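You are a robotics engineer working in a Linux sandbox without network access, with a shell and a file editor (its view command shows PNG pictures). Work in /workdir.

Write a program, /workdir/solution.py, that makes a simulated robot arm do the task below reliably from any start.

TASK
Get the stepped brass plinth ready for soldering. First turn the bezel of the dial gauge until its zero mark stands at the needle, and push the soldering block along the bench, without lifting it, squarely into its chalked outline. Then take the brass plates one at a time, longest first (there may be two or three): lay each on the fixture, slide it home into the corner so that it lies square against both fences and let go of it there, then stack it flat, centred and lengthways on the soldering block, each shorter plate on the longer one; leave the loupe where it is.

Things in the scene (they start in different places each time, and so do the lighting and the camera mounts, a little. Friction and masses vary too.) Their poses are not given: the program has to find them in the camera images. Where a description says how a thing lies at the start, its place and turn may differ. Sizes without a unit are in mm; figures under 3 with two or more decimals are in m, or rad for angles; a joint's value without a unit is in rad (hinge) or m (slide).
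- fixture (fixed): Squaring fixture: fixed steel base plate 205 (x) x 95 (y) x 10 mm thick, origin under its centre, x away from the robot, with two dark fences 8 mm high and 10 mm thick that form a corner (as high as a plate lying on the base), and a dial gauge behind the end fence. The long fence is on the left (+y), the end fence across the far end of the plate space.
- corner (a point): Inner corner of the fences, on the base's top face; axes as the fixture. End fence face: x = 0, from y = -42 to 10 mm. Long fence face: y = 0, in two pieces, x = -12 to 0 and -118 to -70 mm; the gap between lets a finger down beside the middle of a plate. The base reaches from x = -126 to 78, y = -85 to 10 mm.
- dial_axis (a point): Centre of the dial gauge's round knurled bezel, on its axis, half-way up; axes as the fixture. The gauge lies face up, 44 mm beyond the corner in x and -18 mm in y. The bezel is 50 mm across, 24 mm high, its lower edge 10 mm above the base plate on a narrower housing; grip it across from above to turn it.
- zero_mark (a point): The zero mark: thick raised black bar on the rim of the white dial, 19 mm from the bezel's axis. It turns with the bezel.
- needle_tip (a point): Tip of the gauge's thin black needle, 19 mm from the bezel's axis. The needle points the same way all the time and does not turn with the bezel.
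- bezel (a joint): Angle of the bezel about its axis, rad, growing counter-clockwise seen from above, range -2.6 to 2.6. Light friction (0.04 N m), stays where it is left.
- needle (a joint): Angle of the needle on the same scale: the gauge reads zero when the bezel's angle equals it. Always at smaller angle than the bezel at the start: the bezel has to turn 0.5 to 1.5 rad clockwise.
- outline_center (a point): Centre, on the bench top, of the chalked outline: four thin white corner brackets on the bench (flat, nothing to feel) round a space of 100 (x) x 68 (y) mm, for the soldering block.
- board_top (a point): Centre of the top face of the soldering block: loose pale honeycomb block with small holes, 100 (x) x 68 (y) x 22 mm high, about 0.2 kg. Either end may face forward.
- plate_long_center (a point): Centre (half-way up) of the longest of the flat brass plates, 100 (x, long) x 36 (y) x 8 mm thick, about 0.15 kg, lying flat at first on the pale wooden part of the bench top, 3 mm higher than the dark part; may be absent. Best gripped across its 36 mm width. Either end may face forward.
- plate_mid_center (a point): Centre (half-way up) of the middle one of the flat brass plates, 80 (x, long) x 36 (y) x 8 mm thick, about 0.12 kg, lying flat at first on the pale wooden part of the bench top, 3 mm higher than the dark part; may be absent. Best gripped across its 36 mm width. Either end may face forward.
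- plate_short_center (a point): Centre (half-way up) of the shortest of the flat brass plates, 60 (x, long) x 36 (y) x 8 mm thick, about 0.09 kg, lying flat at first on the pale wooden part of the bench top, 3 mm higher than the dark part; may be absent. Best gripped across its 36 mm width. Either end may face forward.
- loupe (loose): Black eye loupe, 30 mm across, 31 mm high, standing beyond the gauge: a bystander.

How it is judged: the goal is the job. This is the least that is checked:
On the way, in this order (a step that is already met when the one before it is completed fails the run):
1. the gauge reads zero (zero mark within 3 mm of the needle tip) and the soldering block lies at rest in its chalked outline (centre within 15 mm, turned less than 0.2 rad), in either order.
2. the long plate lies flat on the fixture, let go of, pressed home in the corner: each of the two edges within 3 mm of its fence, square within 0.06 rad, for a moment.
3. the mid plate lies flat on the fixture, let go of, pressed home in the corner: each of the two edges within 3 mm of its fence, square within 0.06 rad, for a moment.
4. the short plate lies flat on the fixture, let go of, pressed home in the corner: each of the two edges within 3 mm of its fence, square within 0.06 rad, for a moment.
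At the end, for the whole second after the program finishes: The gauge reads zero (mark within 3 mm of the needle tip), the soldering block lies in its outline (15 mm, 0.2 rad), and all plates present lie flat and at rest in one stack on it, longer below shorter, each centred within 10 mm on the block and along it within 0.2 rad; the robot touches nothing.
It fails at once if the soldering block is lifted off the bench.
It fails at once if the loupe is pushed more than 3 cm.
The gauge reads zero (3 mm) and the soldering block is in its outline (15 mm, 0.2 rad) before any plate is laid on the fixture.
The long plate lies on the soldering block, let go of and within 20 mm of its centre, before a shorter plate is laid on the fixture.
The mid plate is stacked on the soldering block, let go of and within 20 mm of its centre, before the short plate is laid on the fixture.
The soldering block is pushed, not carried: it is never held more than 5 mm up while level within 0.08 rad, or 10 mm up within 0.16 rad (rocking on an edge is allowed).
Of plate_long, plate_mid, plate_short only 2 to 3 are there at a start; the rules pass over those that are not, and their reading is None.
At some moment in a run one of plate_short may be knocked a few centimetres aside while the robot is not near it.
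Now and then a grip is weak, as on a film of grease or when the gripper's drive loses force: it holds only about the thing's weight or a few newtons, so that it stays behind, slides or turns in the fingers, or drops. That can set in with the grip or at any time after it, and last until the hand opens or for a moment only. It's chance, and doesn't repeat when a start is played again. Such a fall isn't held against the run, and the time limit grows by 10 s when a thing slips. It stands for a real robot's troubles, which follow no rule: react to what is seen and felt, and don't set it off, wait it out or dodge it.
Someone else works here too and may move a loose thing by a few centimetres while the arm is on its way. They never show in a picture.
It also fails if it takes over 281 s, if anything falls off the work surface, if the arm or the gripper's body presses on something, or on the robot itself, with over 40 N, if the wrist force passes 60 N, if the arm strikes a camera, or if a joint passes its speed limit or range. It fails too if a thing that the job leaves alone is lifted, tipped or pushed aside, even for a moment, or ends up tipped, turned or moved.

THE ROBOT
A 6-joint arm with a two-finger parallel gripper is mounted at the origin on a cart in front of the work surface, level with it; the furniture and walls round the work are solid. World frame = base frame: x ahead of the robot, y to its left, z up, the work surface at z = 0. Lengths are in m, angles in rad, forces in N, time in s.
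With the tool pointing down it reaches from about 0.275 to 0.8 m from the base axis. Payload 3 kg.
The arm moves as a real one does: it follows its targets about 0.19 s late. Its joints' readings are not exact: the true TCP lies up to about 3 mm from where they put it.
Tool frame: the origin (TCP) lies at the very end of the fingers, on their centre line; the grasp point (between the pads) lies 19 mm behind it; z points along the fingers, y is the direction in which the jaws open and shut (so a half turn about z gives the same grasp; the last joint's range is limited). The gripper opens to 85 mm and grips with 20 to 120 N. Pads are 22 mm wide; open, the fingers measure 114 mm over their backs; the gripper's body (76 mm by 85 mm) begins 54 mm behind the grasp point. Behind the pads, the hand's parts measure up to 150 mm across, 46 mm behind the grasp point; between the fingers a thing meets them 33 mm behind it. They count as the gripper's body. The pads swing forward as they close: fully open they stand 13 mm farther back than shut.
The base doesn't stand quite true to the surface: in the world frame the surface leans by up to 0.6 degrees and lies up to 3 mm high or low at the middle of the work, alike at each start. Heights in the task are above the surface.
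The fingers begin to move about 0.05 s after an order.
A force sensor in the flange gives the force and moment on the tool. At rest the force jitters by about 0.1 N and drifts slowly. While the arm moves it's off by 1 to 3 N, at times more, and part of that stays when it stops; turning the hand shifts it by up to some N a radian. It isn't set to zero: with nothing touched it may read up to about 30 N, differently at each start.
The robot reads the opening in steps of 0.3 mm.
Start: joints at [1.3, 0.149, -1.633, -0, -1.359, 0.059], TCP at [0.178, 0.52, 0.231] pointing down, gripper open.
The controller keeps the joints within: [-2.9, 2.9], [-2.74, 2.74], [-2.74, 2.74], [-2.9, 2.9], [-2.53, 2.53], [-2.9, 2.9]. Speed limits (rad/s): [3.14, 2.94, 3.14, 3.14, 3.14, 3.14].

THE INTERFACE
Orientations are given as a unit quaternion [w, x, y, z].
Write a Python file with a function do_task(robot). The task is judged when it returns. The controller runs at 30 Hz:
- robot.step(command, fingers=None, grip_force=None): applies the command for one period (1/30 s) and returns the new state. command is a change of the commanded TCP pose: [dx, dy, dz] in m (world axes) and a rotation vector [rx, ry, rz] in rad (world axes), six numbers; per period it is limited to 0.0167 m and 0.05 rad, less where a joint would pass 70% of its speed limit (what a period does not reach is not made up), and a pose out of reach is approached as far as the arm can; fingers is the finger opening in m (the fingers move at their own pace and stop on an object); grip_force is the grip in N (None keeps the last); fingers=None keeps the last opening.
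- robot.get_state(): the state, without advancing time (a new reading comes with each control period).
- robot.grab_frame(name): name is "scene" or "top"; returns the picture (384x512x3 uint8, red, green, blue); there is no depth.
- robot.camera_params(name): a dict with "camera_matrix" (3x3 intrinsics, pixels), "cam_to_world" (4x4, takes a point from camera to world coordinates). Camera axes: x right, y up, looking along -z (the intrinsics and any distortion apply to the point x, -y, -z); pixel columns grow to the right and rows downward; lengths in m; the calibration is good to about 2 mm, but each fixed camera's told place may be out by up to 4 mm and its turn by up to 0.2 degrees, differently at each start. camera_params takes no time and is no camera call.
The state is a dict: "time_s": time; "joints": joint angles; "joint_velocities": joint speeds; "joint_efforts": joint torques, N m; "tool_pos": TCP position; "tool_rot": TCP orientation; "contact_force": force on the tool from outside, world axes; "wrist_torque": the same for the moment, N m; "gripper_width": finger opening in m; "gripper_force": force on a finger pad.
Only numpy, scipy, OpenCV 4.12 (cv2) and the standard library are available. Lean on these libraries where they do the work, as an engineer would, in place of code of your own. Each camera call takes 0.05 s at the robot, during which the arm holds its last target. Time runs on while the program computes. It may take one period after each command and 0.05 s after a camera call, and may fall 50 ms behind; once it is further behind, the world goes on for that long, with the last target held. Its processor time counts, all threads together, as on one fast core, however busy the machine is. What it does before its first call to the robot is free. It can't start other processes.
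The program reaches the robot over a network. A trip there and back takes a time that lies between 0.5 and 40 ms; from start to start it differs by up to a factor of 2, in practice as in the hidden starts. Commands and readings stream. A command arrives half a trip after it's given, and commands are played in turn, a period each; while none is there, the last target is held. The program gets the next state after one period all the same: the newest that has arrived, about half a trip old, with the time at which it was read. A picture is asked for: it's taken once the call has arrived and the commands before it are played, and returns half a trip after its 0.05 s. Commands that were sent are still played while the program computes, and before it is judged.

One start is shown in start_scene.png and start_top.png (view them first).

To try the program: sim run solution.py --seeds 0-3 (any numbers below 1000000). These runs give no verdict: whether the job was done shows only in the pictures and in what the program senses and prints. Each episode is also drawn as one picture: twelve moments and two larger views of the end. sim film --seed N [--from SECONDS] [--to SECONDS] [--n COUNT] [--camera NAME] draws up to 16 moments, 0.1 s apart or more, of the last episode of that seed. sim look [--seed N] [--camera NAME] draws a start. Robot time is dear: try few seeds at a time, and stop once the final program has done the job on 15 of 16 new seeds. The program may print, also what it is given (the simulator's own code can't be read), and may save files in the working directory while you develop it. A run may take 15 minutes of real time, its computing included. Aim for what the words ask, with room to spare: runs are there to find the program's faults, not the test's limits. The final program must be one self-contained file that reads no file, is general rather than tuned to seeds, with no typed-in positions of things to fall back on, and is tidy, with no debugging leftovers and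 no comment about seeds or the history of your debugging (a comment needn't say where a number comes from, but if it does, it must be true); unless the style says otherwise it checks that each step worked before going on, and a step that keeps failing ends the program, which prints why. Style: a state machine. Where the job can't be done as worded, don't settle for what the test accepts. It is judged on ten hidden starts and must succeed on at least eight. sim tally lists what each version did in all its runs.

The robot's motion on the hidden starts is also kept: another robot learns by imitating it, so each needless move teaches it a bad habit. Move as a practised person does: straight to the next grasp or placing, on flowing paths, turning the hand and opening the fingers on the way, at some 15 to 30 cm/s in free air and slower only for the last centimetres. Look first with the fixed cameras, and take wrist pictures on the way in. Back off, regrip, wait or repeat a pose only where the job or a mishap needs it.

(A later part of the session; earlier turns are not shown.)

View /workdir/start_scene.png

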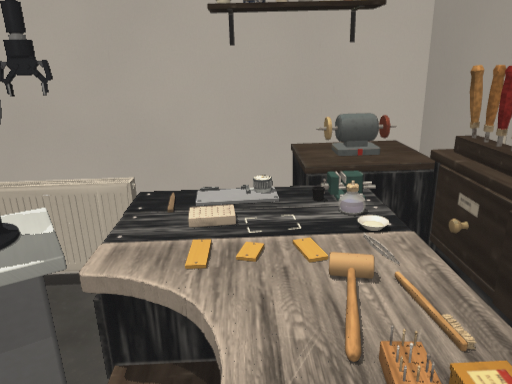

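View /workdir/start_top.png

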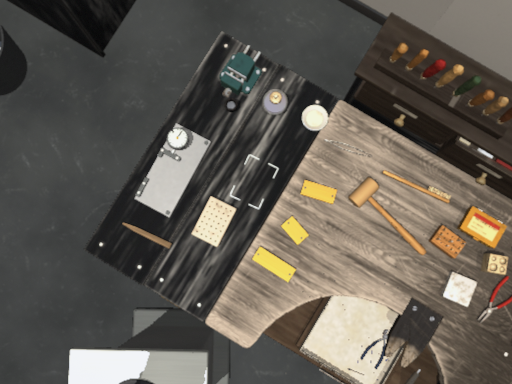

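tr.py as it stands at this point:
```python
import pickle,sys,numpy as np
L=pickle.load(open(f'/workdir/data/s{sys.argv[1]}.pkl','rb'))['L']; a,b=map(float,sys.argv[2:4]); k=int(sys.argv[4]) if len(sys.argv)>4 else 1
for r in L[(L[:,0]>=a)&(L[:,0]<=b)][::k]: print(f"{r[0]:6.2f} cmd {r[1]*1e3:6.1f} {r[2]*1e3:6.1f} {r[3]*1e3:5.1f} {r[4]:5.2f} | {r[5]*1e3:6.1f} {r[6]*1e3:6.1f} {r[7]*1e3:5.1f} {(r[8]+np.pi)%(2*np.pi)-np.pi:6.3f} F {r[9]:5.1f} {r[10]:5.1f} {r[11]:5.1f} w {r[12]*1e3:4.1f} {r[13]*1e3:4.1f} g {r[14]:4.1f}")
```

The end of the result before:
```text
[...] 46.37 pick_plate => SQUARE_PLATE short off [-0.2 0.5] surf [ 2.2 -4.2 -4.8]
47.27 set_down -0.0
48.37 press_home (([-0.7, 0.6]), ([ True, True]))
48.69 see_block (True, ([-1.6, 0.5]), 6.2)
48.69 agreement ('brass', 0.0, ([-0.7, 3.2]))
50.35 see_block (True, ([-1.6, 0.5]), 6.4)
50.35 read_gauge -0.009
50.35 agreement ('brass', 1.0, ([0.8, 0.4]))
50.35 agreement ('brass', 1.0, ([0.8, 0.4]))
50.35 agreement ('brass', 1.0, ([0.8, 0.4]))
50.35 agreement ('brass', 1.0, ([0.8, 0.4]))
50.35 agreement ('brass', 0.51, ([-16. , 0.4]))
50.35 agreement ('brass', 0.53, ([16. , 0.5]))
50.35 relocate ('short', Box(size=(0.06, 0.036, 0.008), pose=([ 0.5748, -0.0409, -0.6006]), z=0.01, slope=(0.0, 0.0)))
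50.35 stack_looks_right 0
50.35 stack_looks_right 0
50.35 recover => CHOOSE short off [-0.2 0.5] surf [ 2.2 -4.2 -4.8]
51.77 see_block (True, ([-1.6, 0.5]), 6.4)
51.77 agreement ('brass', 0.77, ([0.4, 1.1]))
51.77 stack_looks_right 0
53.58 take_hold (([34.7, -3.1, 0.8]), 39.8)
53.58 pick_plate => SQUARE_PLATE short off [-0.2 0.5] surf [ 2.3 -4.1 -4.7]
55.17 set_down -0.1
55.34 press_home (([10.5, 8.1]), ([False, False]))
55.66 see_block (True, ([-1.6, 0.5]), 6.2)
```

```bash
cd /workdir; python3 tr.py 7 40.3 41.3 1; echo; python3 tr.py 7 29.0 31.2 2; cat > pv.py <<'E'
import pickle,sys,glob,numpy as np,cv2
exec(open('/workdir/solution.py').read())
d=pickle.load(open(f'data/s{sys.argv[1]}.pkl','rb')); a,b=map(float,sys.argv[2:4]); T=[]
w=World({p[0]:p[1] for p in d['P'][:2]},{n:Camera.from_params(c) for n,c in d['cams'].items()})
for n,im,s0,s1 in d['P']:
    if a<=s1['time_s']<=b:
        v=View(im,w.cameras[n],Arm.hulls(None,[s0,s1])); x0,y0=(130,110) if n=='top' else (160,125); S=3
        o=cv2.resize(im[y0:y0+150,x0:x0+165,::-1],None,fx=S,fy=S,interpolation=cv2.INTER_CUBIC)
        m=cv2.resize(1-v.visible[y0:y0+150,x0:x0+165],None,fx=S,fy=S,interpolation=0).astype(np.uint8)
        cv2.drawContours(o,cv2.findContours(m,1,1)[0],-1,(0,0,255),1); cv2.putText(o,f"{s0['time_s']:.2f}-{s1['time_s']:.2f}",(5,20),0,.6,(0,255,255),2); T.append(o)
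while len(T)%4: T.append(T[0]*0)
cv2.imwrite('v1.png',np.vstack([np.hstack(T[i:i+4]) for i in range(0,len(T),4)]))
E
python3 pv.py 7 31 49
```

View /workdir/v1.png

```text
 40.31 cmd  559.1  -40.0  28.8 -0.61 |  561.6  -52.2  58.1 -0.648 F  -1.6 -11.0  -0.6 w  0.0 34.7 g 40.0
 40.34 cmd  559.1  -40.0  26.1 -0.60 |  561.4  -49.4  53.3 -0.638 F  -0.0 -11.5   0.8 w  0.0 34.7 g 40.0
 40.38 cmd  559.1  -40.0  23.7 -0.60 |  560.9  -47.1  48.4 -0.630 F   0.4 -11.5  -0.2 w  0.0 34.7 g 40.0
 40.41 cmd  559.1  -40.0  21.5 -0.60 |  560.4  -45.3  43.7 -0.623 F  -1.0 -11.5  -0.9 w  0.0 34.7 g 40.0
 40.44 cmd  559.1  -40.0  19.6 -0.60 |  559.9  -43.8  39.4 -0.619 F  -1.5 -11.2  -1.2 w  0.0 34.7 g 40.0
 40.48 cmd  559.1  -40.0  18.0 -0.60 |  559.6  -42.6  35.4 -0.615 F  -0.7  -9.7  -0.6 w  0.0 34.7 g 40.0
 40.51 cmd  559.1  -40.0  16.7 -0.60 |  559.3  -41.7  31.9 -0.613 F  -0.6 -11.1  -1.4 w  0.0 34.7 g 40.0
 40.54 cmd  559.1  -40.0  15.5 -0.60 |  559.2  -41.2  28.8 -0.611 F  -0.9 -10.4  -0.9 w  0.0 34.7 g 40.0
 40.58 cmd  559.1  -40.0  14.9 -0.60 |  559.1  -40.8  26.0 -0.610 F  -0.7 -10.2  -1.4 w  0.0 34.7 g 40.0
 40.61 cmd  559.1  -40.0  14.3 -0.60 |  559.1  -40.5  23.7 -0.609 F  -0.6 -10.2  -1.0 w  0.0 34.7 g 40.0
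 40.64 cmd  559.1  -40.0  13.7 -0.60 |  559.0  -40.3  21.7 -0.608 F  -1.4 -10.3  -0.0 w  0.0 34.7 g 40.0
 40.67 cmd  559.4  -39.9  13.5 -0.60 |  559.0  -40.1  20.0 -0.607 F  -0.8 -10.4  -0.1 w  0.0 34.7 g 40.0
 40.71 cmd  559.8  -39.9  13.3 -0.60 |  559.0  -40.0  18.5 -0.607 F  -1.1  -9.5  -0.9 w  0.0 34.7 g 40.0
 40.74 cmd  560.1  -39.9  13.1 -0.60 |  559.0  -39.9  17.4 -0.607 F  -0.8  -9.9  -0.0 w  0.0 34.7 g 40.0
 40.77 cmd  560.5  -39.9  12.9 -0.60 |  559.1  -39.8  16.5 -0.606 F  -0.5 -10.3  -0.6 w  0.0 34.7 g 40.0
 40.81 cmd  560.8  -39.8  12.7 -0.60 |  559.2  -39.8  15.8 -0.606 F  -0.5  -9.8  -0.5 w  0.0 34.7 g 40.0
 40.84 cmd  561.2  -39.8  12.5 -0.60 |  559.2  -39.7  15.1 -0.606 F  -0.3 -10.4  -0.8 w  0.0 34.7 g 40.0
 40.88 cmd  561.5  -39.8  12.3 -0.60 |  559.2  -39.6  14.5 -0.606 F  -0.2 -10.2  -0.4 w  0.0 34.7 g 40.0
 40.91 cmd  561.9  -39.8  12.1 -0.60 |  559.0  -39.6  13.8 -0.606 F  -0.5 -10.8  -0.8 w  0.0 34.7 g 40.0
 40.94 cmd  562.2  -39.7  11.9 -0.60 |  558.9  -39.5  13.2 -0.606 F  -0.5 -10.3  -0.4 w  0.0 34.7 g 40.0
 40.98 cmd  562.6  -39.7  11.7 -0.60 |  558.7  -39.4  12.6 -0.606 F  -0.5 -10.1  -0.6 w  0.0 34.7 g 40.0
 41.01 cmd  562.9  -39.7  11.5 -0.60 |  558.5  -39.4  12.0 -0.606 F   0.2  -9.9   1.0 w  0.0 34.7 g 40.2
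 41.04 cmd  563.3  -39.7  11.3 -0.60 |  558.5  -39.4  11.8 -0.605 F  -4.7 -10.5  26.6 w  0.0 34.7 g 42.8
 41.08 cmd  563.3  -39.7  11.8 -0.60 |  558.6  -39.4  11.8 -0.605 F -16.4 -10.3  27.7 w  0.0 34.7 g 42.9
 41.11 cmd  563.4  -39.6  12.1 -0.60 |  558.6  -39.4  11.7 -0.605 F -19.1 -10.0  34.7 w  0.0 34.7 g 43.6
 41.14 cmd  558.6  -39.4  11.7 -0.60 |  558.7  -39.4  11.7 -0.605 F -19.9  -9.9  36.8 w  0.0 34.7 g 43.8
 41.17 cmd  558.6  -39.4  11.7 -0.60 |  558.7  -39.4  11.7 -0.605 F -21.5  -9.8  35.8 w  0.0 34.7 g 43.7
 41.21 cmd  558.6  -39.4  11.7 -0.60 |  558.6  -39.4  11.7 -0.605 F -19.5  -9.7  36.0 w  0.0 34.7 g 43.7
 41.24 cmd  558.6  -39.4  11.7 -0.60 |  558.6  -39.4  11.7 -0.605 F -19.6 -10.0  35.6 w 48.0 34.7 g 43.7
 41.27 cmd  558.6  -39.4  11.7 -0.60 |  558.6  -39.4  11.7 -0.605 F -19.7  -9.8  35.4 w 48.0 34.7 g 43.7

 29.00 cmd  552.8  -35.8  31.9 -0.60 |  547.4  -51.6  59.1 -0.559 F  -1.2 -10.6  -1.2 w  0.0 34.7 g 39.9
 29.07 cmd  552.9  -35.7  26.2 -0.60 |  549.2  -46.6  52.5 -0.580 F   0.3  -9.6   0.2 w  0.0 34.7 g 39.9
 29.13 cmd  552.9  -35.7  21.6 -0.60 |  550.5  -43.5  45.9 -0.594 F  -0.6  -9.4  -0.1 w  0.0 34.7 g 39.9
 29.20 cmd  552.9  -35.7  18.1 -0.60 |  552.0  -41.2  39.0 -0.602 F  -0.9  -8.7  -0.9 w  0.0 34.7 g 39.9
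 29.27 cmd  552.9  -35.7  15.6 -0.60 |  553.1  -39.5  32.5 -0.605 F  -0.2  -9.9  -0.1 w  0.0 34.7 g 39.9
 29.33 cmd  552.9  -35.7  14.4 -0.60 |  553.6  -38.3  26.8 -0.606 F  -0.9 -10.0  -0.2 w  0.0 34.7 g 39.9
 29.40 cmd  553.2  -35.6  13.6 -0.60 |  554.0  -37.3  22.5 -0.606 F   0.2 -10.5  -0.6 w  0.0 34.7 g 39.9
 29.47 cmd  553.9  -35.6  13.2 -0.60 |  554.3  -36.6  19.6 -0.606 F   0.3  -9.4  -0.5 w  0.0 34.7 g 39.9
 29.53 cmd  554.6  -35.5  12.8 -0.60 |  554.5  -36.1  17.6 -0.606 F   0.0  -9.6  -0.5 w  0.0 34.7 g 39.9
 29.60 cmd  555.2  -35.5  12.4 -0.60 |  554.5  -35.8  16.0 -0.605 F  -1.3 -10.2   0.2 w  0.0 34.7 g 39.9
 29.67 cmd  555.9  -35.4  12.0 -0.60 |  554.2  -35.5  14.7 -0.605 F  -1.4 -10.5  -0.9 w  0.0 34.7 g 39.9
 29.73 cmd  556.6  -35.4  11.6 -0.60 |  553.8  -35.3  13.3 -0.605 F  -1.1 -10.1  -0.5 w  0.0 34.7 g 39.9
 29.80 cmd  557.3  -35.4  11.2 -0.60 |  553.4  -35.2  12.1 -0.605 F  -1.1  -9.9  -0.2 w  0.0 34.7 g 40.0
 29.87 cmd  557.6  -35.3  11.8 -0.60 |  553.8  -35.2  11.8 -0.605 F -13.9 -10.1  18.0 w  0.0 34.7 g 41.9
 29.93 cmd  558.5  -35.2  12.1 -0.60 |  554.5  -35.1  11.8 -0.605 F -16.7  -9.4  23.5 w  0.0 34.7 g 42.4
 30.00 cmd  558.9  -35.2  12.6 -0.60 |  555.3  -35.1  11.8 -0.605 F -11.7 -10.1  17.8 w  0.0 34.7 g 41.8
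 30.07 cmd  559.9  -35.1  12.9 -0.60 |  556.2  -35.1  11.8 -0.605 F  -6.8 -10.1   9.5 w  0.0 34.7 g 41.0
 30.13 cmd  561.2  -35.0  13.0 -0.60 |  557.0  -35.0  11.9 -0.605 F  -4.4  -9.8   3.6 w  0.0 34.7 g 40.4
 30.20 cmd  562.5  -34.9  13.0 -0.60 |  558.1  -34.9  12.0 -0.605 F  -1.6  -9.6  -0.0 w  0.0 34.7 g 39.9
 30.27 cmd  563.6  -34.8  13.0 -0.60 |  559.8  -34.8  12.3 -0.605 F  -1.3 -10.3  -0.4 w  0.0 34.7 g 39.9
 30.33 cmd  564.6  -34.7  13.0 -0.60 |  561.9  -34.6  12.7 -0.605 F  -1.3 -10.4  -0.3 w  0.0 34.7 g 39.9
 30.40 cmd  565.4  -34.6  13.0 -0.60 |  563.2  -34.5  13.0 -0.605 F  -0.6 -10.0  -0.8 w  0.0 34.7 g 39.9
 30.47 cmd  566.0  -34.6  13.0 -0.60 |  563.9  -34.4  13.2 -0.605 F  -0.8  -9.4  -0.1 w  0.0 34.7 g 39.9
 30.53 cmd  566.5  -34.5  13.0 -0.60 |  564.7  -34.4  13.2 -0.605 F  -3.0 -10.3  -0.5 w  0.0 34.7 g 40.0
 30.60 cmd  567.1  -34.4  13.0 -0.60 |  564.8  -34.4  13.1 -0.605 F  -4.3 -11.1   0.5 w  0.0 34.7 g 40.1
 30.67 cmd  567.6  -34.3  13.0 -0.60 |  564.9  -34.4  13.0 -0.606 F  -6.8 -11.8   1.1 w  0.0 34.7 g 40.1
 30.73 cmd  568.0  -34.4  13.0 -0.60 |  565.0  -34.4  12.9 -0.606 F  -8.6 -12.5   1.6 w  0.0 34.7 g 40.2
 30.80 cmd  568.3  -34.5  13.0 -0.60 |  565.1  -34.4  12.8 -0.606 F -10.2 -14.1   2.7 w  0.0 34.7 g 40.3
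 30.87 cmd  568.4  -34.8  13.0 -0.60 |  565.2  -34.5  12.7 -0.606 F -11.4 -15.2   3.3 w  0.0 34.7 g 40.4
 30.93 cmd  568.5  -35.2  13.0 -0.60 |  565.3  -34.5  12.6 -0.606 F -12.4 -15.7   4.0 w  0.0 34.7 g 40.5
 31.00 cmd  565.3  -34.5  12.6 -0.60 |  565.3  -34.5  12.5 -0.606 F -13.4 -16.6   4.5 w  0.0 34.7 g 40.6
 31.07 cmd  565.3  -34.5  12.6 -0.60 |  565.3  -34.5  12.5 -0.606 F -12.6 -16.1   4.7 w 48.0 34.7 g 40.6
 31.13 cmd  565.3  -34.5  12.6 -0.60 |  565.5  -34.4  12.5 -0.606 F   0.8  -9.9  -1.8 w 48.0 37.1 g  0.0
 31.20 cmd  565.3  -34.5  12.6 -0.60 |  565.7  -34.2  12.7 -0.606 F  -0.0 -10.0   1.8 w 48.0 46.7 g  0.0
```

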